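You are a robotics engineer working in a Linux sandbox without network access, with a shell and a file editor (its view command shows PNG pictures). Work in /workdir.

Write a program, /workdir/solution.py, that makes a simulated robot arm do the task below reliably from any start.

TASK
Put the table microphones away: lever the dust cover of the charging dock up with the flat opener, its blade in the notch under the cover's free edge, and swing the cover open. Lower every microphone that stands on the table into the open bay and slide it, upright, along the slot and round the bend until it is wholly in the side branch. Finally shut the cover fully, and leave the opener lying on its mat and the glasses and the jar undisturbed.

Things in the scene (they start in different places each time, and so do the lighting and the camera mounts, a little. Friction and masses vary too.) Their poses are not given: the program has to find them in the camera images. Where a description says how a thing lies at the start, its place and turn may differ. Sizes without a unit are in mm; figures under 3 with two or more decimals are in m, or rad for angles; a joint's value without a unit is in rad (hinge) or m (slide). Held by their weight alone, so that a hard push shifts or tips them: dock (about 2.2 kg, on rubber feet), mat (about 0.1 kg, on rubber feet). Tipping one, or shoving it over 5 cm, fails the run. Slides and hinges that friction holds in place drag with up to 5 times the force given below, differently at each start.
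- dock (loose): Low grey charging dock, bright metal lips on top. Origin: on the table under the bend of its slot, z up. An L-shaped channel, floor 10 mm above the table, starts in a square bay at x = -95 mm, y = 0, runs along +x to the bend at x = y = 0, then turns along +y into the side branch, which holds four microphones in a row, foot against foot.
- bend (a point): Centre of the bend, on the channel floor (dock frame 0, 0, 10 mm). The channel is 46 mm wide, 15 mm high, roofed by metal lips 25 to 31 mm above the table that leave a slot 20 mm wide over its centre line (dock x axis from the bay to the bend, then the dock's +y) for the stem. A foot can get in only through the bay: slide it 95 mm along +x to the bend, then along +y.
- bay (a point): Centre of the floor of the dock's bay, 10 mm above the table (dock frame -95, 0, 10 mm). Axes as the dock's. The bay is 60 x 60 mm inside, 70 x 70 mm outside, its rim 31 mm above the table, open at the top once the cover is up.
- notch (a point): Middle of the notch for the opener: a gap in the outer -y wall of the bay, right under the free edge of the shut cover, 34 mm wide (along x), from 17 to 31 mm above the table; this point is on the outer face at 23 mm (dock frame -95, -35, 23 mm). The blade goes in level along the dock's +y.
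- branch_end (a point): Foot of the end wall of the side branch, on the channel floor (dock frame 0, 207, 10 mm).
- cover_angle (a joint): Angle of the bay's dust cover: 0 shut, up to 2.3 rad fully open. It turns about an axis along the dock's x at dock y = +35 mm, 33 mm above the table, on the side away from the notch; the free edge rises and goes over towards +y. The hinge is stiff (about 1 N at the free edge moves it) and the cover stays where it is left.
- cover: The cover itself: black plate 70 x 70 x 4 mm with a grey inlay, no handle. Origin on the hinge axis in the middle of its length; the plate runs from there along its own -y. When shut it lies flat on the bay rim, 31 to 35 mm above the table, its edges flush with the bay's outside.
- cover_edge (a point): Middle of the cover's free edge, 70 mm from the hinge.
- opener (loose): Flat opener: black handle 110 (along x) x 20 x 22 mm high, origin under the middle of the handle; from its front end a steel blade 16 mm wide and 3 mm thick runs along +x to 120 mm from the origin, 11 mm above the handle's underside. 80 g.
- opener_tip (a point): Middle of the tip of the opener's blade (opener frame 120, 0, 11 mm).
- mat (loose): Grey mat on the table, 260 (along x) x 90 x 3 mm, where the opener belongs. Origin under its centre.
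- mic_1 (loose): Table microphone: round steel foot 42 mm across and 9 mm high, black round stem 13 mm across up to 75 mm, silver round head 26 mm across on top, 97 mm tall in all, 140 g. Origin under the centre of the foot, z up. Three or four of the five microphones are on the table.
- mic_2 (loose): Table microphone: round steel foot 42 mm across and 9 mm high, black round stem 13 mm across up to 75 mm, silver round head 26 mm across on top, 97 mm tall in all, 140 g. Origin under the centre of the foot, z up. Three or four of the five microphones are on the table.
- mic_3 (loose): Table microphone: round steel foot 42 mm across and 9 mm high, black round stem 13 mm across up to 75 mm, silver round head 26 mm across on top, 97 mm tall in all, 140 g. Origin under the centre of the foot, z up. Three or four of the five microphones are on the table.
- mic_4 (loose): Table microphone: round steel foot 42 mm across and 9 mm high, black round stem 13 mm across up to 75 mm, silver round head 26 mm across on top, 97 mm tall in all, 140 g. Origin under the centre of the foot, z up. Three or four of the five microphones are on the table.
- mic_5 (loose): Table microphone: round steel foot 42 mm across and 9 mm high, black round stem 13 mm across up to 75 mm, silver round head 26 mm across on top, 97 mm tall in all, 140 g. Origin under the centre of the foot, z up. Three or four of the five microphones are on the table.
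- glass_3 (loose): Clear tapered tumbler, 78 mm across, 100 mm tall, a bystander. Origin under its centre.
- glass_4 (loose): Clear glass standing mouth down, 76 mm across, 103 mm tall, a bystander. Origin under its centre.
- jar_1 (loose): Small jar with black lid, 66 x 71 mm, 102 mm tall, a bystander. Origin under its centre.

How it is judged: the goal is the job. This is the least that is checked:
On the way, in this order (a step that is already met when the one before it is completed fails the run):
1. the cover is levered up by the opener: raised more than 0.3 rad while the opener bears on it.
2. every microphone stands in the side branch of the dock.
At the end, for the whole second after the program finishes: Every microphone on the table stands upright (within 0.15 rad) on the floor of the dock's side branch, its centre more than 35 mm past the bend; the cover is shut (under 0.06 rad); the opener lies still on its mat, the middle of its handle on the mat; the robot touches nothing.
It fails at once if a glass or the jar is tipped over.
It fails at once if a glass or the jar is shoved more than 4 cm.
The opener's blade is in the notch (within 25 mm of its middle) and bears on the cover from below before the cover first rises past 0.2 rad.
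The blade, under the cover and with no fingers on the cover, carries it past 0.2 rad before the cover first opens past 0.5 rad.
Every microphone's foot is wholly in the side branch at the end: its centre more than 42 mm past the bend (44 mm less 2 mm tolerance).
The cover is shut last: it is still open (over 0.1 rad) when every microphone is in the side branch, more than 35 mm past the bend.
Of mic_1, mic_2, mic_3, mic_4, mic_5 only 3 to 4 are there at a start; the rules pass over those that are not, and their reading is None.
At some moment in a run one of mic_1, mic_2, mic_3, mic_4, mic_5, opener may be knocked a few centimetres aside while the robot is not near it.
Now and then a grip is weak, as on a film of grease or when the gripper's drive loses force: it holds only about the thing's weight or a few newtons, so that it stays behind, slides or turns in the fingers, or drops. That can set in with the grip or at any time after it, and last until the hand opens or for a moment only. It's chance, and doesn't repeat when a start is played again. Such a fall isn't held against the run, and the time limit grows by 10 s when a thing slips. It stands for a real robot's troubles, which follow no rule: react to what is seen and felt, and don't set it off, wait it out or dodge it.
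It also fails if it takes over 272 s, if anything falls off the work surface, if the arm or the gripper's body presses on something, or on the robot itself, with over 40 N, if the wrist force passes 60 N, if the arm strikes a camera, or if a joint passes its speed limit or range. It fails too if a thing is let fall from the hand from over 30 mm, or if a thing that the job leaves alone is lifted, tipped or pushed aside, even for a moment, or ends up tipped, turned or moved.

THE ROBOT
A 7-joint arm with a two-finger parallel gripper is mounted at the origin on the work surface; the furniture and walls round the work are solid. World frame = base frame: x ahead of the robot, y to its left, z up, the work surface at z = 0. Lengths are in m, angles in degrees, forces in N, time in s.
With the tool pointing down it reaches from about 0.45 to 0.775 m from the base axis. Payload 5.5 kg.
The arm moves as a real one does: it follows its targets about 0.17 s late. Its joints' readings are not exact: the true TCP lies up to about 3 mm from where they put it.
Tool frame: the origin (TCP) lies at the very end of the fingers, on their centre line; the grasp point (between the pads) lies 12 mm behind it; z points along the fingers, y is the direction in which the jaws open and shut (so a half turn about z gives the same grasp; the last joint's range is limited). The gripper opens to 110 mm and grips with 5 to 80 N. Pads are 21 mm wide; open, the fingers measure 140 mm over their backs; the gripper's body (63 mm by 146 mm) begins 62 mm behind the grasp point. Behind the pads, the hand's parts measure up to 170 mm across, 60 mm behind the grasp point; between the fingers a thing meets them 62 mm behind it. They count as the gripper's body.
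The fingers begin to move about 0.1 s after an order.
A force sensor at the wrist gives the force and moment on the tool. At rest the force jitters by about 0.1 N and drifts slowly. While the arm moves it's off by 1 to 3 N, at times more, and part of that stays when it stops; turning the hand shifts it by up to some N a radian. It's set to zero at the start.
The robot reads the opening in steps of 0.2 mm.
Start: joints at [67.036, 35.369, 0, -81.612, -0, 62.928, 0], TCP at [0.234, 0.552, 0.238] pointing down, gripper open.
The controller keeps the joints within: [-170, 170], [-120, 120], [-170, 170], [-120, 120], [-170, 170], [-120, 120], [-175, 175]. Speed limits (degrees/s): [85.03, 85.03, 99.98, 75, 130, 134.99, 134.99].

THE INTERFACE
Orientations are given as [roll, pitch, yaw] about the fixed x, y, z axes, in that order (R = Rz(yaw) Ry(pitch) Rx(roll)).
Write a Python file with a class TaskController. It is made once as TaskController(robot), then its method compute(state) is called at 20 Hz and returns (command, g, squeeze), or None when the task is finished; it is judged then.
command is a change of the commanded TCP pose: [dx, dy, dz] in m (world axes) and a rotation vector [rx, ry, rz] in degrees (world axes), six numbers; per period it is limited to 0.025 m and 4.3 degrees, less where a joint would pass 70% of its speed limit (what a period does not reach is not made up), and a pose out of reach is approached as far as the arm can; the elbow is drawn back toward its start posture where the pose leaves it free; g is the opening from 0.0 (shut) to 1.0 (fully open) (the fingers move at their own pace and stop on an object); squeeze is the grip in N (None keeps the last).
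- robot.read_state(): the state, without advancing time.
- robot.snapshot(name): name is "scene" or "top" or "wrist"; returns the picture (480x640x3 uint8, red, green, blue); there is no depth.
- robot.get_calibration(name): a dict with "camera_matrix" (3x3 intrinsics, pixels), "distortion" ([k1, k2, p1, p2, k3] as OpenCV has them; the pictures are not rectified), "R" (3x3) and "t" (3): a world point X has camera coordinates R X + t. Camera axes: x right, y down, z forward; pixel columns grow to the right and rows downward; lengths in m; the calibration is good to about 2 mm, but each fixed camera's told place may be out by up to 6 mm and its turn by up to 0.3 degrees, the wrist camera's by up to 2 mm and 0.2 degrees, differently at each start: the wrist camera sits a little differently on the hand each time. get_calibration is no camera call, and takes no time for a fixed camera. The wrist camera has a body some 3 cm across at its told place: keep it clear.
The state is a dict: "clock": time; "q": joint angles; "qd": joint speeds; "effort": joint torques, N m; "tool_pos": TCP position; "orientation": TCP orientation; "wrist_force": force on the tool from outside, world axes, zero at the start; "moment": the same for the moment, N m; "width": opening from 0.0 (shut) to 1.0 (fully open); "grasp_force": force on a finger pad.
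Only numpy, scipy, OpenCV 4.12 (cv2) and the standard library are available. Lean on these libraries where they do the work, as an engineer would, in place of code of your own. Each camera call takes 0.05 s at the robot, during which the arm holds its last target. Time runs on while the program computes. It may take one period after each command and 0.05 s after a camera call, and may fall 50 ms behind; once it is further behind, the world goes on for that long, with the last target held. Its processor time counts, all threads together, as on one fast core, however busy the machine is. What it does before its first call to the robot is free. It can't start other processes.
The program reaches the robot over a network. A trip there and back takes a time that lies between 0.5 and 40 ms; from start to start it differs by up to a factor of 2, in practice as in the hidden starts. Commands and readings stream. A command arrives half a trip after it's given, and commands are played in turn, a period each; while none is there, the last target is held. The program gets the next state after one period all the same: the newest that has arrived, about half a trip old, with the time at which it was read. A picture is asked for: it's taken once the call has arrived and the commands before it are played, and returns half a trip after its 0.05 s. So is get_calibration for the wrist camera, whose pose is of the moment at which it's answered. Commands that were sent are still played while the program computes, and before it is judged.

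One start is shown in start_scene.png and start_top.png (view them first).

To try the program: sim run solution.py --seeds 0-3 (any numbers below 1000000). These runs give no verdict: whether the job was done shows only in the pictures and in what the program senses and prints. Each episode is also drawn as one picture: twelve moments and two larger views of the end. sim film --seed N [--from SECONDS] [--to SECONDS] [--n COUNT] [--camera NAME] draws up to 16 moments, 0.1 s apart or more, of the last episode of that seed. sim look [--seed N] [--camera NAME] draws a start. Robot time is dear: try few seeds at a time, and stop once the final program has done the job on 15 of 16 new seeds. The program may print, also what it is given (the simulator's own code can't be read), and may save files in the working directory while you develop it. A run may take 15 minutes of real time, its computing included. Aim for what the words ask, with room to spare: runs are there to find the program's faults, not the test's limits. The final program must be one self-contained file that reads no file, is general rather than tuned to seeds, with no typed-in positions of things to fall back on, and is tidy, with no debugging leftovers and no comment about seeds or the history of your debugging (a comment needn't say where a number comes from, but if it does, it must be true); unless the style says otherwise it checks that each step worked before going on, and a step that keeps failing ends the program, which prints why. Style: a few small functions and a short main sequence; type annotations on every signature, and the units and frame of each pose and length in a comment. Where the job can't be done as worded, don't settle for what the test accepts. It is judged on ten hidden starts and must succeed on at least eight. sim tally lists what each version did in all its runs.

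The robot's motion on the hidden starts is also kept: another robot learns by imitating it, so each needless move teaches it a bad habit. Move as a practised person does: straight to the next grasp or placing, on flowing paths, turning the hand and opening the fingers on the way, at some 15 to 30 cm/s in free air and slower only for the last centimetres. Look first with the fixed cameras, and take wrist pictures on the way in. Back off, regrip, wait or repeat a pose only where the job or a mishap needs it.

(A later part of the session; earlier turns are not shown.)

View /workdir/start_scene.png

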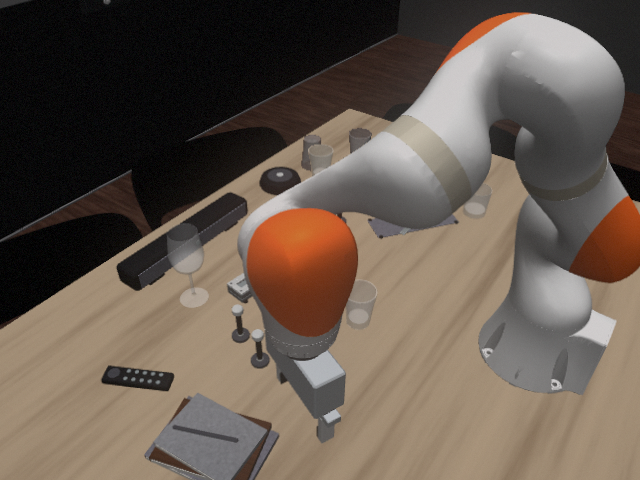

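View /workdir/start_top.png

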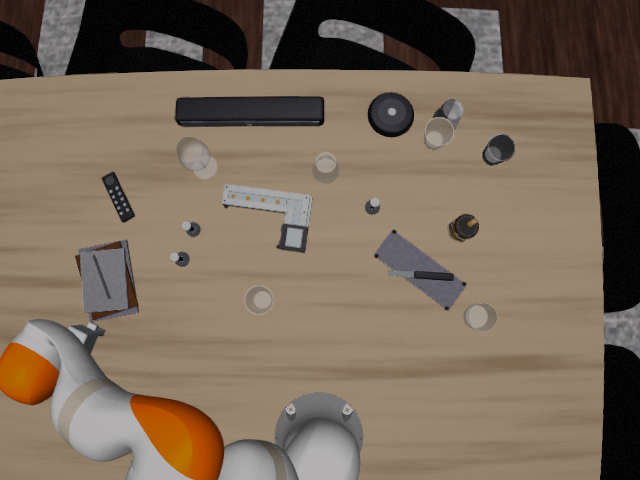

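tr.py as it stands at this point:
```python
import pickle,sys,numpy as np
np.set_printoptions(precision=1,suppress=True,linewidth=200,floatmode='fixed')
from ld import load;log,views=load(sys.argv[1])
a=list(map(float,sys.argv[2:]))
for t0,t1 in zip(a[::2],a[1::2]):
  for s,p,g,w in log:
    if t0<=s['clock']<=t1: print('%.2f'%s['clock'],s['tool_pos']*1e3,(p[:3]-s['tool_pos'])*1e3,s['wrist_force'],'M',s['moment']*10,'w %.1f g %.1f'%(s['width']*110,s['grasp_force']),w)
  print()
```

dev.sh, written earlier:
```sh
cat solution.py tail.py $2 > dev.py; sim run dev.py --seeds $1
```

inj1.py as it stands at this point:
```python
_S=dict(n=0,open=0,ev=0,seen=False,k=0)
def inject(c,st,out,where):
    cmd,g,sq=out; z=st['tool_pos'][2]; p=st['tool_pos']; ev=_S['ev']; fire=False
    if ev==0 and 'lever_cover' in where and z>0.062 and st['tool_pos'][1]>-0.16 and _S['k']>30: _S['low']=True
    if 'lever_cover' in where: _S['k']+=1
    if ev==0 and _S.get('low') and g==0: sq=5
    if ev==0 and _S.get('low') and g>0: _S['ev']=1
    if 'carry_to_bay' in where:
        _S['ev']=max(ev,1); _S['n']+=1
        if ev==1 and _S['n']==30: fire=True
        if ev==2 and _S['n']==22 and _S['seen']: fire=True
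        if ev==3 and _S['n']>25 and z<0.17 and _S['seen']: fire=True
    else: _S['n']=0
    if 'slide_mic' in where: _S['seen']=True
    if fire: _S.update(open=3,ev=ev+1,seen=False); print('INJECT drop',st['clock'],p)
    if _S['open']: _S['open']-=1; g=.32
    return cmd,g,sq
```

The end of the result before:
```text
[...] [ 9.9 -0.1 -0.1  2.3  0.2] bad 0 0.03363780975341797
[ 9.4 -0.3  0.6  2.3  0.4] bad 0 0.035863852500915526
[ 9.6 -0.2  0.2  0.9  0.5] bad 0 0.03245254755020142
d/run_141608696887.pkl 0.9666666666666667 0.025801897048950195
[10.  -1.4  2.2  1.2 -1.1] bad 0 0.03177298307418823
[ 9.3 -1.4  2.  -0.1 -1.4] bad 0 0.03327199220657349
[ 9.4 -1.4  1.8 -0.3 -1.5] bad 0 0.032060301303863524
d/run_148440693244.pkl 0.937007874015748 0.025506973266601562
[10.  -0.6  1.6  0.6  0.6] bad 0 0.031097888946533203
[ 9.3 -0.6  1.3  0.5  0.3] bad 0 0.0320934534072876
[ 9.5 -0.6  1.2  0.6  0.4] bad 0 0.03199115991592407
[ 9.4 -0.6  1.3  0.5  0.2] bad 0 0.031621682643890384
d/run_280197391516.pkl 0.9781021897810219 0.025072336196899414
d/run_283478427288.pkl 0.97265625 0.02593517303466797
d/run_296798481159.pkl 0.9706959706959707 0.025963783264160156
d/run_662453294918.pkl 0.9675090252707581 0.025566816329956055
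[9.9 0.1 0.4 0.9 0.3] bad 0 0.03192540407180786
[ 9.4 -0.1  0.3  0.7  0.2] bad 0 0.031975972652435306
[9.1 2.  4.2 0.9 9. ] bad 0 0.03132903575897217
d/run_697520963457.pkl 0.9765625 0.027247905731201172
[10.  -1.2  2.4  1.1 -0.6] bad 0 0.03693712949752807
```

```bash
cd /workdir; sed -i "s/if ev==0 and 'lever_cover' in where and z>0.062/if False and z>0.062/" inj1.py; cat > inj2.py <<'E'
_S=dict(open=0,ev=0,k=0)
def inject(c,st,out,where):
    cmd,g,sq=out; z=st['tool_pos'][2]; ev=_S['ev']; fire=False
    if 'lever_cover' in where:
        if z<0.024 and _S['k']>20: _S['low']=True
        _S['k']+=1
        if ev==0 and _S['k']==14: fire=True
        if ev==1 and _S.get('low') and z>0.076: fire=True
    else: _S['k']=0; _S['low']=False
    if 'slide_mic' in where:
        y=to_local(c.steps.gi_frame.f_locals['scene'].dock,st['tool_pos'])
        if ev==2 and y[1]>0.03: fire=True
        if ev==3 and -.07<y[0]<-.05: fire=True
    if fire: _S.update(open=3,ev=ev+1); print('INJECT drop',st['clock'],st['tool_pos'])
    if _S['open']: _S['open']-=1; g=.32
    return cmd,g,sq
E
sh dev.sh 5-6 inj1.py | grep -v "DBG \(scene\|opener\|blade\|cover\)"; sh dev.sh 8-9 inj2.py
```

```text
seed 5: ran (71.84 s, 1.75 s of it while the program computed)
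  peaks (forces smoothed over 0.04 s; joint_speed as a share of its limit): {'wrist_N': 22.62, 'joint_speed': 0.54}
  printed:
    /workdir/d/rec_927049701164.pkl
    DBG dock 0.9781021897810219 [ 0.5781  0.0829 -0.0002 -0.0873] [ 0.0041  0.0029 -0.0002  0.0174]
    DBG mic 0.76 [ 0.0002  0.0004 -0.0008 -0.    ]
    INJECT drop 16.625 [ 0.5434 -0.0048  0.193 ]
    Stowing a microphone, at 17.2 s: it slipped out of the fingers.
    DBG fallen 1.08 0.72 [0.4082 0.0557 0.0313 0.2793]
    DBG fallen 1.08 0.63 [0.4061 0.0533 0.0293 0.2793]
    DBG fallen 1.06 0.62 [0.4058 0.0572 0.03   0.2443]
    DBG triangulated [0.4097 0.0592 0.0437]
    DBG dock 1.0 [0.     0.0006 0.0013 0.0013]
    DBG foot 0.21 [-0.0067 -0.0007 -0.0761] 1.9500000000000002
    Stowing a microphone, at 26.2 s: its foot does not hang under the hand.
    DBG dock 0.99 [-0.0002 -0.0002  0.0012 -0.001 ]
    DBG foot 0.84 [-0.0091  0.0003 -0.077 ] 1.9500000000000002
    Stowing a microphone, at 28.8 s: it has shifted in the fingers.
    DBG mic in 0.78 [-0.0948 -0.0048  0.01  ]
    DBG mic in 0.73 [-0.0004  0.0989  0.01  ]
    DBG mic 0.71 [-0.0027  0.0005  0.0001 -0.    ]
    INJECT drop 36.8 [0.5317 0.3275 0.1927]
    Stowing a microphone, at 37.4 s: it slipped out of the fingers.
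    DBG fallen 1.42 0.65 [ 0.4047  0.2418  0.0124 -0.0349]
    DBG fallen 0.84 0.67 [ 0.4049  0.2465  0.0001 -0.1047]
    DBG fallen 1.24 0.62 [ 0.3993  0.2432  0.0181 -0.0349]
    DBG triangulated [0.4018 0.2436 0.01  ]
    DBG dock 0.93 [-0.0004  0.0001  0.0012 -0.0006]
    DBG foot 0.65 [ 0.0091 -0.0019 -0.0797] 1.9500000000000002
    Stowing a microphone, at 48.4 s: it has shifted in the fingers.
    DBG mic in 0.68 [-0.0954  0.0046  0.01  ]
    DBG mic in 0.12 [0.0045 0.08   0.01  ]
    DBG mic in 0.85 [0.0001 0.0959 0.01  ]
    DBG mic 0.78 [-0.0062  0.0002 -0.0013 -0.    ]
    DBG dock 0.93 [ 0.0002 -0.0001  0.0011  0.0006]
    DBG foot 0.84 [-0.001  -0.0003 -0.0735] 1.9500000000000002
    DBG mic in 0.23 [0.0002 0.04   0.01  ]
    DBG mic in 0.77 [-0.0006  0.0541  0.01  ]
    DBG pressed 0.03618417285404141
    DBG shut 0.9285714285714286 [ 0.0005  0.0005  0.0007 -0.0002] 0.07500000000000001
    DBG track opener 1.11 [ 0.0201 -0.0341 -0.003  -0.1047]
    Done.
seed 6: ran (95.6 s, 2.07 s of it while the program computed)
  peaks (forces smoothed over 0.04 s; joint_speed as a share of its limit): {'wrist_N': 16.26, 'joint_speed': 0.58}
  printed:
    /workdir/d/rec_927943171358.pkl
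    DBG dock 0.9765625 [ 0.5753 -0.033   0.0018 -0.0472] [ 0.0043 -0.      0.0018 -0.0123]
    DBG mic 0.88 [-0.0008  0.0012  0.0005  0.    ]
    INJECT drop 15.2 [ 0.5547 -0.1435  0.1931]
    Stowing a microphone, at 15.8 s: it slipped out of the fingers.
    DBG fallen 0.5 0.1 [ 0.4291  0.0237  0.0252 -0.2443]
    DBG mic 0.33 [ 0.0494 -0.1219  0.0091 -0.    ]
    Stowing a microphone, at 19.2 s: it was not where it was expected.
    DBG mic 0.38 [-0.0091  0.023   0.0027  0.    ]
    DBG fallen 1.03 0.55 [ 0.5304 -0.1757  0.0202  1.85  ]
    DBG fallen 1.04 0.72 [ 0.534  -0.1786  0.0098  1.85  ]
    DBG fallen 1.02 0.6 [ 0.5313 -0.1775  0.0134  1.8151]
    DBG triangulated [ 0.5306 -0.1764  0.0186]
    DBG dock 1.0 [-0.0013  0.0026 -0.0003 -0.0013]
    DBG foot 0.17 [-0.0064 -0.0008 -0.0754] 1.875
    Stowing a microphone, at 29.8 s: its foot does not hang under the hand.
    DBG dock 0.99 [ 0.0001 -0.0003 -0.0002  0.0002]
    DBG foot 0.82 [-0.0088 -0.0001 -0.0776] 1.875
    Stowing a microphone, at 32.3 s: it has shifted in the fingers.
    DBG mic in 0.88 [-0.0952 -0.0049  0.01  ]
    DBG mic in 0.82 [0.0001 0.0979 0.01  ]
    DBG mic 0.87 [-0.0017  0.0021 -0.0005 -0.    ]
    INJECT drop 40.1667 [ 0.6271 -0.0591  0.1928]
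    Stowing a microphone, at 40.8 s: it slipped out of the fingers.
    DBG fallen 0.95 0.6 [ 0.4646 -0.0207  0.0169 -0.384 ]
    DBG fallen 0.93 0.73 [ 0.458  -0.0193  0.0186 -0.4538]
    DBG fallen 0.98 0.63 [ 0.4601 -0.0178  0.0218 -0.3491]
    DBG triangulated [ 0.4615 -0.018   0.0264]
    Stowing a microphone, at 52.2 s: it had fallen against the dock, and has been laid in the open.
    DBG fallen 1.35 0.7 [ 0.4511 -0.1919  0.0214  1.501 ]
    DBG fallen 1.34 0.7 [ 0.4525 -0.196   0.0112  1.501 ]
    DBG fallen 1.28 0.77 [ 0.4511 -0.1925  0.02    1.5359]
    DBG triangulated [ 0.4513 -0.1941  0.0157]
    DBG dock 0.94 [ 0.0002  0.0003 -0.0001  0.0004]
    DBG foot 0.18 [ 0.008   0.0011 -0.075 ] 1.875
    Stowing a microphone, at 59.5 s: its foot does not hang under the hand.
    DBG dock 0.94 [-0.0001 -0.0003 -0.0001 -0.0004]
    DBG foot 0.88 [-0.0038 -0.0016 -0.0802] 1.875
    Stowing a microphone, at 62.0 s: it has shifted in the fingers.
    DBG mic in 0.92 [-0.0951 -0.0035  0.01  ]
    Stowing a microphone, at 65.5 s: something is in the way.
    DBG mic in 0.83 [0.0016 0.0457 0.01  ]
    DBG mic in 0.17 [0.0055 0.0761 0.01  ]
    DBG mic in 0.85 [0.0017 0.0893 0.01  ]
    Stowing a microphone, at 69.1 s: it has stayed behind in the channel.
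    DBG mic in 0.15 [0.0062 0.0789 0.01  ]
    DBG mic in 0.82 [0.0016 0.0895 0.01  ]
    DBG mic in 0.12 [0.005  0.0847 0.01  ]
    DBG mic in 0.75 [-0.0004  0.0975  0.01  ]
    DBG mic 0.83 [-0.0022  0.0037  0.0001  0.    ]
    DBG dock 0.94 [-0.0002 -0.0003 -0.0003 -0.0001]
    DBG foot 0.82 [-0.0011 -0.0004 -0.075 ] 1.875
    INJECT drop 76.35 [ 0.4792 -0.022   0.1697]
    Stowing a microphone, at 77.0 s: it slipped out of the fingers.
    DBG mic in 0.93 [-0.0887 -0.0022  0.01  ]
    DBG mic in 0.08 [0.0092 0.067  0.01  ]
    DBG mic in 0.83 [0.0005 0.0944 0.01  ]
    DBG mic 0.8 [-0.0024  0.0047  0.0006  0.    ]
    DBG dock 0.95 [0.0001 0.0003 0.0011 0.0003]
    DBG foot 0.8 [-0.0012 -0.0003 -0.0747] 1.85
    DBG mic in 0.25 [0.0006 0.0386 0.01  ]
    DBG mic in 0.87 [-0.0002  0.052   0.01  ]
    DBG pressed 0.03434924062623873
    DBG shut 0.9285714285714286 [ 0.0004  0.0005  0.001  -0.0006] 0.07500000000000001
    DBG track opener 0.84 [ 0.0043 -0.01   -0.003   0.0698]
    Done.
seed 5 drawn, picture: /workdir/pics/film_28_5.png
seed 6 drawn, picture: /workdir/pics/film_28_6.png
2 run
seed 8: ran (76.8 s, 1.07 s of it while the program computed)
  peaks (forces smoothed over 0.04 s; joint_speed as a share of its limit): {'wrist_N': 14.8, 'joint_speed': 0.55}
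  printed:
    /workdir/d/rec_165022761667.pkl
    DBG scene 0.844423234462738 0.915080726146698 1.101872205734253 [1.13, 1.09, 1.06, 0.65]
    DBG dock 0.9386973180076629 [0.5592 0.0611 0.0008 0.115 ] [0.0052 0.0041 0.0008 0.0103]
    DBG opener 1.23 1.0 [ 0.4499 -0.3487  0.003  -4.6443] [-0.0024 -0.0008  0.0022 -0.0017]
    INJECT drop 6.7583 [ 0.4555 -0.2667  0.0539]
    Opening the cover, at 7.4 s: it slipped out of the fingers.
    DBG opener 0.13 0.25 [ 0.4708 -0.1743  0.0047  1.7251] [-0.0126 -0.0261  0.0009  0.0427]
    DBG opener 0.53 0.48 [ 0.4744 -0.2391  0.0038  1.6917] [-0.009  -0.0909 -0.      0.0093]
    DBG track opener 1.09 [-0.0168 -0.0909 -0.003  -0.1047]
    Opening the cover, at 10.9 s: the opener is not where it was.
    DBG opener 1.32 0.97 [ 0.4637 -0.2444 -0.0033  1.5817] [-0.0029 -0.0053 -0.0042  0.0039]
    DBG blade 0.99 [ 0.0011 -0.0013 -0.0089]
    Opening the cover, at 15.5 s: the opener has shifted in the fingers.
    DBG opener 1.16 1.0 [ 0.4746 -0.302   0.0028  1.1191] [ 0.0024  0.0039 -0.001   0.0021]
    DBG blade 0.99 [0.0006 0.0004 0.001 ]
    DBG cover 0.525
    INJECT drop 24.1167 [ 0.4734 -0.0233  0.0774]
    DBG cover 1.4000000000000001
    Opening the cover, at 24.6 s: the cover did not swing open.
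    Laying the opener down: it slipped out of the fingers.
    DBG opener 1.41 0.88 [ 0.4764 -0.0516 -0.0054  1.6605] [ 0.0032 -0.0298 -0.0093 -0.0253]
    DBG blade 0.78 [-0.0005  0.0012  0.0087]
    Opening the cover, at 28.3 s: the opener has shifted in the fingers.
    DBG opener 1.16 1.0 [ 0.4746 -0.3016  0.0031  1.1165] [ 0.0024  0.0043 -0.0007 -0.0005]
    DBG blade 0.96 [0.0006 0.0005 0.0012]
    DBG cover 0.4
    DBG cover 1.9000000000000001
    DBG mic 0.77 [-0.0024  0.0001 -0.0003  0.    ]
    DBG dock 0.99 [-0.0008  0.0011  0.0007  0.0002]
    DBG foot 0.8 [-0.0005  0.0002 -0.0747] 1.9000000000000001
    INJECT drop 48.15 [0.5546 0.0967 0.0885]
    Stowing a microphone, at 48.7 s: something is in the way.
    DBG mic in 0.33 [0.0016 0.0368 0.01  ]
    DBG mic in 0.85 [-0.0012  0.0503  0.01  ]
    DBG mic in 0.87 [0.0005 0.0989 0.01  ]
    DBG mic 0.76 [-0.0046 -0.0003 -0.0003 -0.    ]
    DBG dock 0.95 [-0.0001 -0.0001  0.0007 -0.0002]
    DBG foot 0.8 [-0.0005  0.0003 -0.0743] 1.9000000000000001
    INJECT drop 57.9667 [0.4912 0.0548 0.0882]
    Stowing a microphone, at 58.5 s: something is in the way.
    DBG mic in 0.71 [-0.0525 -0.0002  0.01  ]
    Stowing a microphone, at 61.6 s: something is in the way.
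    DBG mic in 0.75 [-0.0012  0.0112  0.01  ]
    Stowing a microphone, at 64.2 s: something is in the way.
    DBG mic in 0.73 [-0.001   0.0272  0.01  ]
    Stowing a microphone, at 66.9 s: something is in the way.
    DBG mic in 0.77 [-0.0009  0.0425  0.01  ]
    Stowing a microphone, at 69.5 s: something is in the way.
    DBG mic in 0.73 [-0.0005  0.0593  0.01  ]
    Stowing a microphone, at 72.1 s: something is in the way.
    DBG mic in 0.73 [-0.0003  0.0728  0.01  ]
    DBG mic in 0.78 [0.0003 0.0813 0.01  ]
    Stowing a microphone, at 75.5 s: it has stayed behind in the channel.
    Stopped: stowing a microphone failed 7 times.
seed 9: ran (65.62 s, 0.88 s of it while the program computed)
  peaks (forces smoothed over 0.04 s; joint_speed as a share of its limit): {'wrist_N': 19.62, 'joint_speed': 0.54}
  printed:
    /workdir/d/rec_165015226288.pkl
    DBG scene 0.8623232841491699 0.9233145117759705 0.989630937576294 [1.12, 1.12, 1.07, 0.66]
    DBG dock 0.9357429718875502 [0.6057 0.0329 0.0011 0.1133] [-0.0013 -0.0011  0.0011  0.0086]
    DBG opener 1.04 1.0 [ 0.4935 -0.2485  0.002  -4.2515] [-0.0011  0.0026  0.0008  0.0071]
    INJECT drop 6.5417 [ 0.4964 -0.1844  0.0539]
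    DBG blade 0.48 [-0.002  -0.0015  0.0029]
    Opening the cover, at 7.1 s: it slipped out of the fingers.
    DBG opener 1.02 1.0 [ 0.5211 -0.1791  0.0022  1.7424] [-0.0076 -0.0118 -0.002   0.0583]
    DBG blade 0.84 [ 0.0002 -0.0012  0.0012]
    DBG cover 0.525
    INJECT drop 12.6167 [ 0.5196 -0.0506  0.0781]
    DBG cover 1.4250000000000003
    Opening the cover, at 13.1 s: the cover did not swing open.
    Laying the opener down: it slipped out of the fingers.
    DBG opener 1.15 0.84 [ 0.5257 -0.0773 -0.0001  1.6711] [ 0.0063 -0.028  -0.0042 -0.013 ]
    DBG blade 0.81 [ 0.0029 -0.0012  0.0055]
    DBG cover 0.45
    DBG cover 1.9000000000000001
    DBG mic 0.68 [-0.0029  0.0025  0.      0.    ]
    DBG dock 1.0 [-0.0019  0.0024 -0.0006 -0.0016]
    DBG foot 0.8 [-0.0006 -0.0004 -0.0745] 1.9000000000000001
    INJECT drop 29.275 [0.5998 0.0658 0.0886]
    Stowing a microphone, at 29.8 s: something is in the way.
    DBG mic in 0.42 [0.0015 0.0405 0.01  ]
    DBG mic in 0.67 [0.0014 0.0813 0.01  ]
    Stowing a microphone, at 33.7 s: it has stayed behind in the channel.
    DBG mic in 0.7 [0.0014 0.0816 0.01  ]
    DBG mic in 0.77 [-0.0001  0.0986  0.01  ]
    DBG mic 0.66 [-0.0027  0.0014  0.0002  0.    ]
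    DBG dock 0.94 [0.0003 0.0067 0.0007 0.0141]
    DBG foot 0.8 [-0.     -0.0005 -0.0745] 1.9000000000000001
    INJECT drop 41.9167 [0.537  0.0336 0.0887]
    Stowing a microphone, at 42.4 s: something is in the way.
    DBG mic in 0.81 [-0.0508 -0.0004  0.01  ]
    DBG mic in 0.12 [0.0054 0.0848 0.01  ]
    DBG mic in 0.67 [0.0006 0.097  0.01  ]
    DBG mic 0.62 [-0.0046  0.0025  0.0002  0.    ]
    DBG dock 0.95 [-0.      0.0001  0.0007  0.0002]
    DBG foot 0.78 [-0.0009 -0.0004 -0.0748] 1.875
    DBG mic in 0.23 [0.0041 0.0443 0.01  ]
    DBG mic in 0.72 [-0.0004  0.0545  0.01  ]
    DBG pressed 0.034918734375978096
    DBG shut 0.9285714285714286 [ 0.0004  0.0002  0.0013 -0.    ] 0.07500000000000001
    DBG track opener 1.14 [-0.0643  0.0489 -0.003   0.0349]
    DBG opener 1.28 0.99 [ 0.431  -0.1528 -0.0016  1.5932] [ 0.0007 -0.0006 -0.0027  0.0224]
    Done.
seed 8 drawn, picture: /workdir/pics/film_30_8.png
seed 9 drawn, picture: /workdir/pics/film_30_9.png
2 run
```

```bash
cd /workdir; python3 tr.py d/rec_165022761667.pkl 60.3 61.7 63.2 64.3 73.6 75.2; python3 show.py d/rec_165022761667.pkl 56 76
```

View /workdir/m.png

```text
60.30 [506.2  55.8  85.6] [ 0.1  0.0 -0.7] [ 2.5 -0.7 -0.4] M [-0.0 -0.1 -0.5] w 50.1 g 0.0 attempt/stow_mic/pick_standing/grip/wait
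60.35 [506.2  55.8  85.2] [ 0.0  0.0 -0.4] [ 2.6 -0.6 -0.2] M [ 0.0 -0.1 -0.5] w 48.4 g 0.0 attempt/stow_mic/pick_standing/grip/wait
60.40 [506.2  55.8  85.0] [ 0.0  0.0 -0.2] [ 2.7 -0.8 -0.1] M [-0.0 -0.0 -0.5] w 35.8 g 0.0 attempt/stow_mic/pick_standing/grip/wait
60.45 [506.2  55.8  84.9] [ 0.0  0.0 -0.1] [ 2.2 -0.9  2.5] M [-0.3  1.4 -0.5] w 24.6 g 30.0 attempt/stow_mic/pick_standing/grip/wait
60.50 [506.2  55.8  84.9] [ 0.0  0.0 -0.1] [ 1.9 -1.1  3.6] M [-0.3  1.8 -0.5] w 24.6 g 30.0 attempt/stow_mic/pick_standing/grip/wait
60.55 [506.2  55.8  84.9] [0.0 0.0 0.9] [ 1.8 -0.9  3.9] M [-0.3  2.1 -0.4] w 24.6 g 30.0 attempt/stow_mic/slide_mic/move
60.60 [506.2  55.8  84.9] [1.2 0.1 2.7] [ 1.9 -0.9  3.6] M [-0.3  2.0 -0.4] w 24.6 g 30.0 attempt/stow_mic/slide_mic/move
60.65 [506.2  55.8  85.1] [4.9 0.6 2.8] [ 2.3 -0.7 -2.2] M [-0.0  0.1 -0.5] w 24.6 g 30.0 attempt/stow_mic/slide_mic/move
60.70 [506.4  55.8  85.6] [9.5 1.1 2.2] [ 1.8 -0.8 -2.0] M [-0.1  0.7 -0.4] w 24.6 g 30.0 attempt/stow_mic/slide_mic/move
60.75 [507.5  56.0  86.5] [13.3  1.6  1.4] [ 0.8 -0.8 -1.3] M [-0.2  1.0 -0.4] w 24.6 g 30.0 attempt/stow_mic/slide_mic/move
60.80 [509.8  56.2  87.1] [15.8  1.9  0.8] [ 1.4 -0.0 -1.3] M [-0.2  0.9 -0.5] w 24.6 g 30.0 attempt/stow_mic/slide_mic/move
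60.85 [513.3  56.6  87.4] [17.2  2.1  0.4] [ 2.0 -0.5 -0.8] M [-0.0  0.4 -0.5] w 24.6 g 30.0 attempt/stow_mic/slide_mic/move
60.90 [517.4  57.1  87.6] [17.9  2.2  0.2] [ 1.5 -1.0 -0.7] M [-0.1  0.2 -0.4] w 24.6 g 30.0 attempt/stow_mic/slide_mic/move
60.95 [521.8  57.7  87.7] [18.3  2.2  0.1] [ 2.0 -0.6 -1.6] M [ 0.0  0.0 -0.5] w 24.6 g 30.0 attempt/stow_mic/slide_mic/move
61.00 [526.5  58.2  87.7] [18.5  2.2  0.1] [ 2.7 -0.5 -1.9] M [-0.1  0.0 -0.4] w 24.6 g 30.0 attempt/stow_mic/slide_mic/move
61.05 [531.2  58.8  87.8] [18.6  2.3  0.1] [ 2.6 -0.6 -1.3] M [-0.0 -0.0 -0.4] w 24.6 g 30.0 attempt/stow_mic/slide_mic/move
61.10 [536.0  59.4  87.8] [18.3  3.6  0.1] [ 2.8 -0.5 -0.9] M [ 0.0 -0.1 -0.4] w 24.6 g 30.0 attempt/stow_mic/slide_mic/move
61.15 [540.8  60.0  87.8] [16.0  6.8  0.0] [ 2.5 -0.8 -0.9] M [-0.1 -0.1 -0.4] w 24.6 g 30.0 attempt/stow_mic/slide_mic/move
61.20 [545.6  60.9  87.8] [11.6 10.8  0.0] [ 3.0 -1.4 -1.5] M [-0.7 -0.4 -0.4] w 24.6 g 30.0 attempt/stow_mic/slide_mic/move
61.25 [549.9  62.4  87.8] [ 6.8 14.1  0.0] [ 3.9 -2.1 -1.6] M [-0.9 -0.8 -0.4] w 24.6 g 30.0 attempt/stow_mic/slide_mic/move
61.30 [553.1  65.0  87.8] [ 3.0 16.4  0.0] [ 4.2 -2.0 -1.6] M [-0.9 -1.2 -0.5] w 24.6 g 30.0 attempt/stow_mic/slide_mic/move
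61.35 [554.9  68.6  87.8] [ 0.6 17.6  0.1] [ 3.5 -2.9 -1.0] M [-3.9 -0.5 -0.5] w 24.6 g 30.0 attempt/stow_mic/slide_mic/move
61.40 [555.7  72.7  87.8] [-0.7 18.3  0.1] [ 2.9 -4.0 -0.4] M [-7.2  0.2 -0.4] w 24.6 g 30.0 attempt/stow_mic/slide_mic/move
61.45 [555.8  77.2  87.7] [-1.3 18.8  0.1] [  3.7 -10.0 -11.9] M [-19.0  -1.2  -0.6] w 24.6 g 30.0 attempt/stow_mic/slide_mic/move
61.50 [555.5  81.5  87.5] [-0.6  6.7  0.3] [  5.1 -10.0 -13.2] M [-17.8  -5.8   0.2] w 24.6 g 30.0 attempt/stow_mic/slide_mic/move/halt
61.55 [555.2  86.3  87.5] [ 0.1 -5.8  0.3] [ 3.7 -4.0 -8.3] M [-10.0  -3.2   0.0] w 24.6 g 30.0 attempt/stow_mic/slide_mic/move/halt
61.60 [554.9  89.1  87.6] [  0.8 -16.4   0.2] [ 3.2 -0.5 -6.1] M [-5.3 -2.4 -0.2] w 24.6 g 30.0 attempt/stow_mic/slide_mic/move/halt
61.65 [554.9  87.9  87.6] [  0.8 -15.2   0.1] [ 2.1  2.2 -1.1] M [ 2.1 -0.2 -0.5] w 24.6 g 30.0 attempt/recover_mic/let_go/release/wait
61.70 [555.1  83.8  87.7] [  0.6 -11.0   0.0] [ 2.8 -0.3 -1.6] M [ 0.3 -0.0 -0.4] w 24.6 g 30.0 attempt/recover_mic/let_go/release/wait

63.23 [555.7  73.1  89.5] [ 0.1  0.0 -4.7] [ 2.5 -0.6 -1.6] M [-0.0 -0.0 -0.5] w 50.1 g 0.0 attempt/stow_mic/pick_standing/grip/wait
63.28 [555.7  73.1  87.3] [ 0.1  0.0 -2.5] [ 2.5 -1.1 -0.6] M [-0.0  0.1 -0.4] w 50.1 g 0.0 attempt/stow_mic/pick_standing/grip/wait
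63.33 [555.7  73.1  86.1] [ 0.1  0.0 -1.3] [ 2.7 -0.9 -0.3] M [ 0.0 -0.0 -0.5] w 50.1 g 0.0 attempt/stow_mic/pick_standing/grip/wait
63.38 [555.8  73.1  85.5] [ 0.1  0.0 -0.7] [ 2.7 -0.8  0.0] M [ 0.1 -0.1 -0.4] w 50.1 g 0.0 attempt/stow_mic/pick_standing/grip/wait
63.43 [555.8  73.1  85.2] [ 0.0  0.0 -0.3] [ 2.6 -0.7 -0.1] M [ 0.0  0.0 -0.4] w 48.4 g 0.0 attempt/stow_mic/pick_standing/grip/wait
63.48 [555.8  73.1  85.0] [ 0.0  0.0 -0.2] [ 2.8 -0.7 -0.1] M [ 0.0 -0.1 -0.5] w 35.8 g 0.0 attempt/stow_mic/pick_standing/grip/wait
63.53 [555.8  73.1  84.9] [ 0.0  0.0 -0.1] [ 2.8 -0.8  1.4] M [ 0.0  0.3 -0.4] w 24.6 g 30.0 attempt/stow_mic/pick_standing/grip/wait
63.58 [555.8  73.1  84.9] [-0.0  0.0 -0.1] [ 2.5 -0.8  2.2] M [-0.2  0.8 -0.4] w 24.6 g 30.0 attempt/stow_mic/pick_standing/grip/wait
63.63 [555.8  73.1  84.9] [-0.0  0.0  0.9] [ 2.3 -0.9  2.5] M [-0.2  1.1 -0.4] w 24.6 g 30.0 attempt/stow_mic/slide_mic/move
63.68 [555.8  73.1  84.9] [-0.1  1.1  2.7] [ 2.3 -0.9  2.3] M [-0.2  1.0 -0.5] w 24.6 g 30.0 attempt/stow_mic/slide_mic/move
63.73 [555.8  73.1  85.0] [-0.4  4.6  2.8] [ 2.7 -1.0 -1.8] M [-0.2 -0.0 -0.4] w 24.6 g 30.0 attempt/stow_mic/slide_mic/move
63.78 [555.7  73.3  85.6] [-0.8  9.1  2.2] [ 2.7 -1.5 -1.3] M [-0.6 -0.0 -0.4] w 24.6 g 30.0 attempt/stow_mic/slide_mic/move
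63.83 [555.7  74.3  86.4] [-1.2 13.0  1.4] [ 3.0 -2.2 -1.2] M [-1.1 -0.0 -0.5] w 24.6 g 30.0 attempt/stow_mic/slide_mic/move
63.88 [555.5  76.5  87.1] [-1.5 15.6  0.8] [ 2.8 -2.7 -1.4] M [-1.0 -0.1 -0.5] w 24.6 g 30.0 attempt/stow_mic/slide_mic/move
63.93 [555.2  79.8  87.4] [-1.7 17.1  0.4] [ 2.7 -2.5 -1.6] M [-2.3 -0.2 -0.5] w 24.6 g 30.0 attempt/stow_mic/slide_mic/move
63.98 [554.8  83.8  87.6] [-1.8 17.9  0.2] [ 3.0 -3.5 -1.8] M [-6.1 -0.2 -0.4] w 24.6 g 30.0 attempt/stow_mic/slide_mic/move
64.03 [554.3  88.1  87.7] [-1.8 18.4  0.2] [ 4.1 -4.0 -3.2] M [-9.2 -1.5 -0.4] w 24.6 g 30.0 attempt/stow_mic/slide_mic/move
64.08 [553.8  92.3  87.5] [-1.7 18.9  0.3] [  4.9 -10.5 -13.4] M [-20.3  -6.0   0.2] w 24.6 g 30.0 attempt/stow_mic/slide_mic/move
64.13 [553.3  96.9  87.4] [-0.5  6.6  0.3] [ 3.9 -6.2 -7.6] M [-11.0  -3.9  -0.1] w 24.6 g 30.0 attempt/stow_mic/slide_mic/move/halt
64.18 [552.8 101.7  87.5] [ 0.7 -5.9  0.2] [ 4.0 -5.4 -9.4] M [-12.2  -3.3   0.0] w 24.6 g 30.0 attempt/stow_mic/slide_mic/move/halt
64.23 [552.5 104.5  87.5] [  1.8 -16.4   0.1] [ 3.0 -0.4 -5.4] M [-5.0 -2.2 -0.2] w 24.6 g 30.0 attempt/stow_mic/slide_mic/move/halt
64.28 [552.8 103.2  87.6] [  1.6 -15.1   0.1] [ 2.5  1.0 -1.1] M [-0.9 -0.9 -0.4] w 24.6 g 30.0 attempt/recover_mic/let_go/release/wait

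73.62 [549.7 134.5 102.9] [ -0.1  -0.2 -17.2] [ 2.2 -1.3 -0.5] M [ 0.0  0.0 -0.5] w 50.1 g 0.0 attempt/stow_mic/pick_standing/move
73.67 [549.7 134.4  97.6] [ -0.1  -0.1 -12.8] [ 1.7 -0.7 -0.4] M [ 0.1 -0.1 -0.4] w 50.1 g 0.0 attempt/stow_mic/pick_standing/move
73.72 [549.6 134.3  93.0] [ 0.0 -0.0 -8.2] [ 2.2 -0.2 -1.3] M [-0.1 -0.1 -0.4] w 50.1 g 0.0 attempt/stow_mic/pick_standing/grip/wait
73.77 [549.6 134.3  89.5] [ 0.1 -0.0 -4.7] [ 2.6 -0.6 -1.2] M [ 0.0 -0.0 -0.5] w 50.1 g 0.0 attempt/stow_mic/pick_standing/grip/wait
73.82 [549.5 134.3  87.3] [ 0.1  0.0 -2.5] [ 2.5 -0.6 -0.3] M [-0.0 -0.1 -0.4] w 50.1 g 0.0 attempt/stow_mic/pick_standing/grip/wait
73.87 [549.6 134.3  86.1] [ 0.1  0.0 -1.3] [ 2.4 -1.0 -0.2] M [ 0.0 -0.1 -0.5] w 50.1 g 0.0 attempt/stow_mic/pick_standing/grip/wait
73.92 [549.6 134.3  85.5] [ 0.1  0.0 -0.7] [ 3.0 -0.9 -0.2] M [ 0.1 -0.0 -0.6] w 50.1 g 0.0 attempt/stow_mic/pick_standing/grip/wait
73.97 [549.6 134.3  85.2] [ 0.0  0.0 -0.3] [ 2.7 -1.1  0.1] M [ 0.0 -0.0 -0.5] w 48.4 g 0.0 attempt/stow_mic/pick_standing/grip/wait
74.02 [549.6 134.3  85.0] [ 0.0  0.0 -0.2] [ 2.7 -0.8 -0.0] M [ 0.1 -0.1 -0.5] w 35.8 g 0.0 attempt/stow_mic/pick_standing/grip/wait
74.07 [549.6 134.3  84.9] [ 0.0  0.0 -0.1] [ 2.4 -0.9  1.5] M [-0.1  0.7 -0.4] w 24.6 g 30.0 attempt/stow_mic/pick_standing/grip/wait
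74.12 [549.7 134.3  84.9] [ 0.0 -0.0 -0.1] [ 2.1 -0.9  2.3] M [-0.1  1.2 -0.5] w 24.6 g 30.0 attempt/stow_mic/pick_standing/grip/wait
74.17 [549.7 134.3  84.9] [-0.0  0.0  0.9] [ 1.9 -0.9  2.5] M [-0.2  1.4 -0.4] w 24.6 g 30.0 attempt/stow_mic/slide_mic/move
74.22 [549.7 134.3  84.9] [-0.1  1.2  2.8] [ 1.9 -1.0  2.2] M [-0.2  1.3 -0.4] w 24.6 g 30.0 attempt/stow_mic/slide_mic/move
74.27 [549.6 134.3  85.0] [-0.4  4.9  2.8] [ 2.4 -1.1 -2.0] M [-0.1 -0.2 -0.6] w 24.6 g 30.0 attempt/stow_mic/slide_mic/move
74.32 [549.5 134.6  85.6] [-0.8  9.6  2.2] [ 2.8 -1.7 -1.3] M [-0.7  0.0 -0.5] w 24.6 g 30.0 attempt/stow_mic/slide_mic/move
74.37 [549.5 135.6  86.5] [-1.2 13.3  1.3] [ 2.9 -2.2 -1.4] M [-1.1 -0.2 -0.6] w 24.6 g 30.0 attempt/stow_mic/slide_mic/move
74.42 [549.3 137.9  87.1] [-1.5 15.1  0.5] [ 2.5 -2.6 -1.0] M [-0.9 -0.2 -0.5] w 24.6 g 30.0 attempt/stow_mic/slide_mic/move
74.47 [549.0 141.3  87.4] [-1.6 15.3 -0.2] [ 2.8 -2.5 -0.7] M [-2.3 -0.3 -0.4] w 24.6 g 30.0 attempt/stow_mic/slide_mic/move
74.52 [548.6 145.2  87.5] [-1.5 14.2 -0.6] [ 2.6 -3.4 -0.8] M [-5.9 -0.3 -0.4] w 24.6 g 30.0 attempt/stow_mic/slide_mic/move
74.57 [548.2 149.2  87.5] [-1.3 11.3 -0.6] [ 2.8 -3.8 -0.3] M [-6.8 -1.3 -0.5] w 24.6 g 30.0 attempt/stow_mic/slide_mic/move
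74.62 [547.7 152.6  87.2] [-0.8  7.8 -0.3] [  5.0 -11.0 -11.1] M [-20.8  -5.9  -0.2] w 24.6 g 30.0 attempt/stow_mic/release/wait
74.67 [547.4 155.4  86.9] [-0.5  5.0 -0.1] [ 4.7 -8.8 -3.1] M [-17.2  -4.6   0.4] w 24.6 g 30.0 attempt/stow_mic/release/wait
74.72 [547.3 157.4  86.9] [-0.3  3.0 -0.0] [ 4.3 -9.7 -1.4] M [-19.1  -4.4   0.7] w 24.6 g 30.0 attempt/stow_mic/release/wait
74.77 [547.2 158.5  86.8] [-0.2  1.9 -0.0] [  4.5 -10.9  -1.0] M [-21.0  -4.5   0.8] w 24.6 g 30.0 attempt/stow_mic/release/wait
74.82 [547.2 159.0  86.8] [-0.2  1.4  0.0] [  4.7 -11.4  -0.6] M [-21.9  -4.5   0.8] w 24.6 g 30.0 attempt/stow_mic/release/wait
74.87 [547.1 159.3  86.8] [-0.2  1.1  0.0] [ 3.1 -1.7 -0.1] M [-0.5 -0.3 -0.5] w 26.2 g 0.0 attempt/stow_mic/release/wait
74.92 [547.0 160.0  86.8] [-0.0  0.4  0.0] [ 2.7 -0.3 -0.2] M [ 0.3 -0.0 -0.5] w 38.4 g 0.0 attempt/stow_mic/release/wait
74.97 [547.0 160.3  86.8] [-0.0  0.1  0.0] [ 2.5 -0.9  0.0] M [ 0.0 -0.1 -0.5] w 45.9 g 0.0 attempt/stow_mic/release/wait
75.10 [547.0 160.4  86.8] [0.0 0.0 0.9] [ 2.4 -0.8 -0.1] M [-0.1 -0.1 -0.5] w 49.8 g 0.0 attempt/stow_mic/move
75.15 [547.0 160.4  86.8] [0.0 0.0 3.7] [ 2.5 -0.9 -0.2] M [-0.0 -0.0 -0.4] w 49.8 g 0.0 attempt/stow_mic/move
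75.20 [546.9 160.4  87.0] [0.0 0.0 8.1] [ 2.6 -1.1 -0.8] M [-0.0 -0.1 -0.5] w 50.1 g 0.0 attempt/stow_mic/move
```

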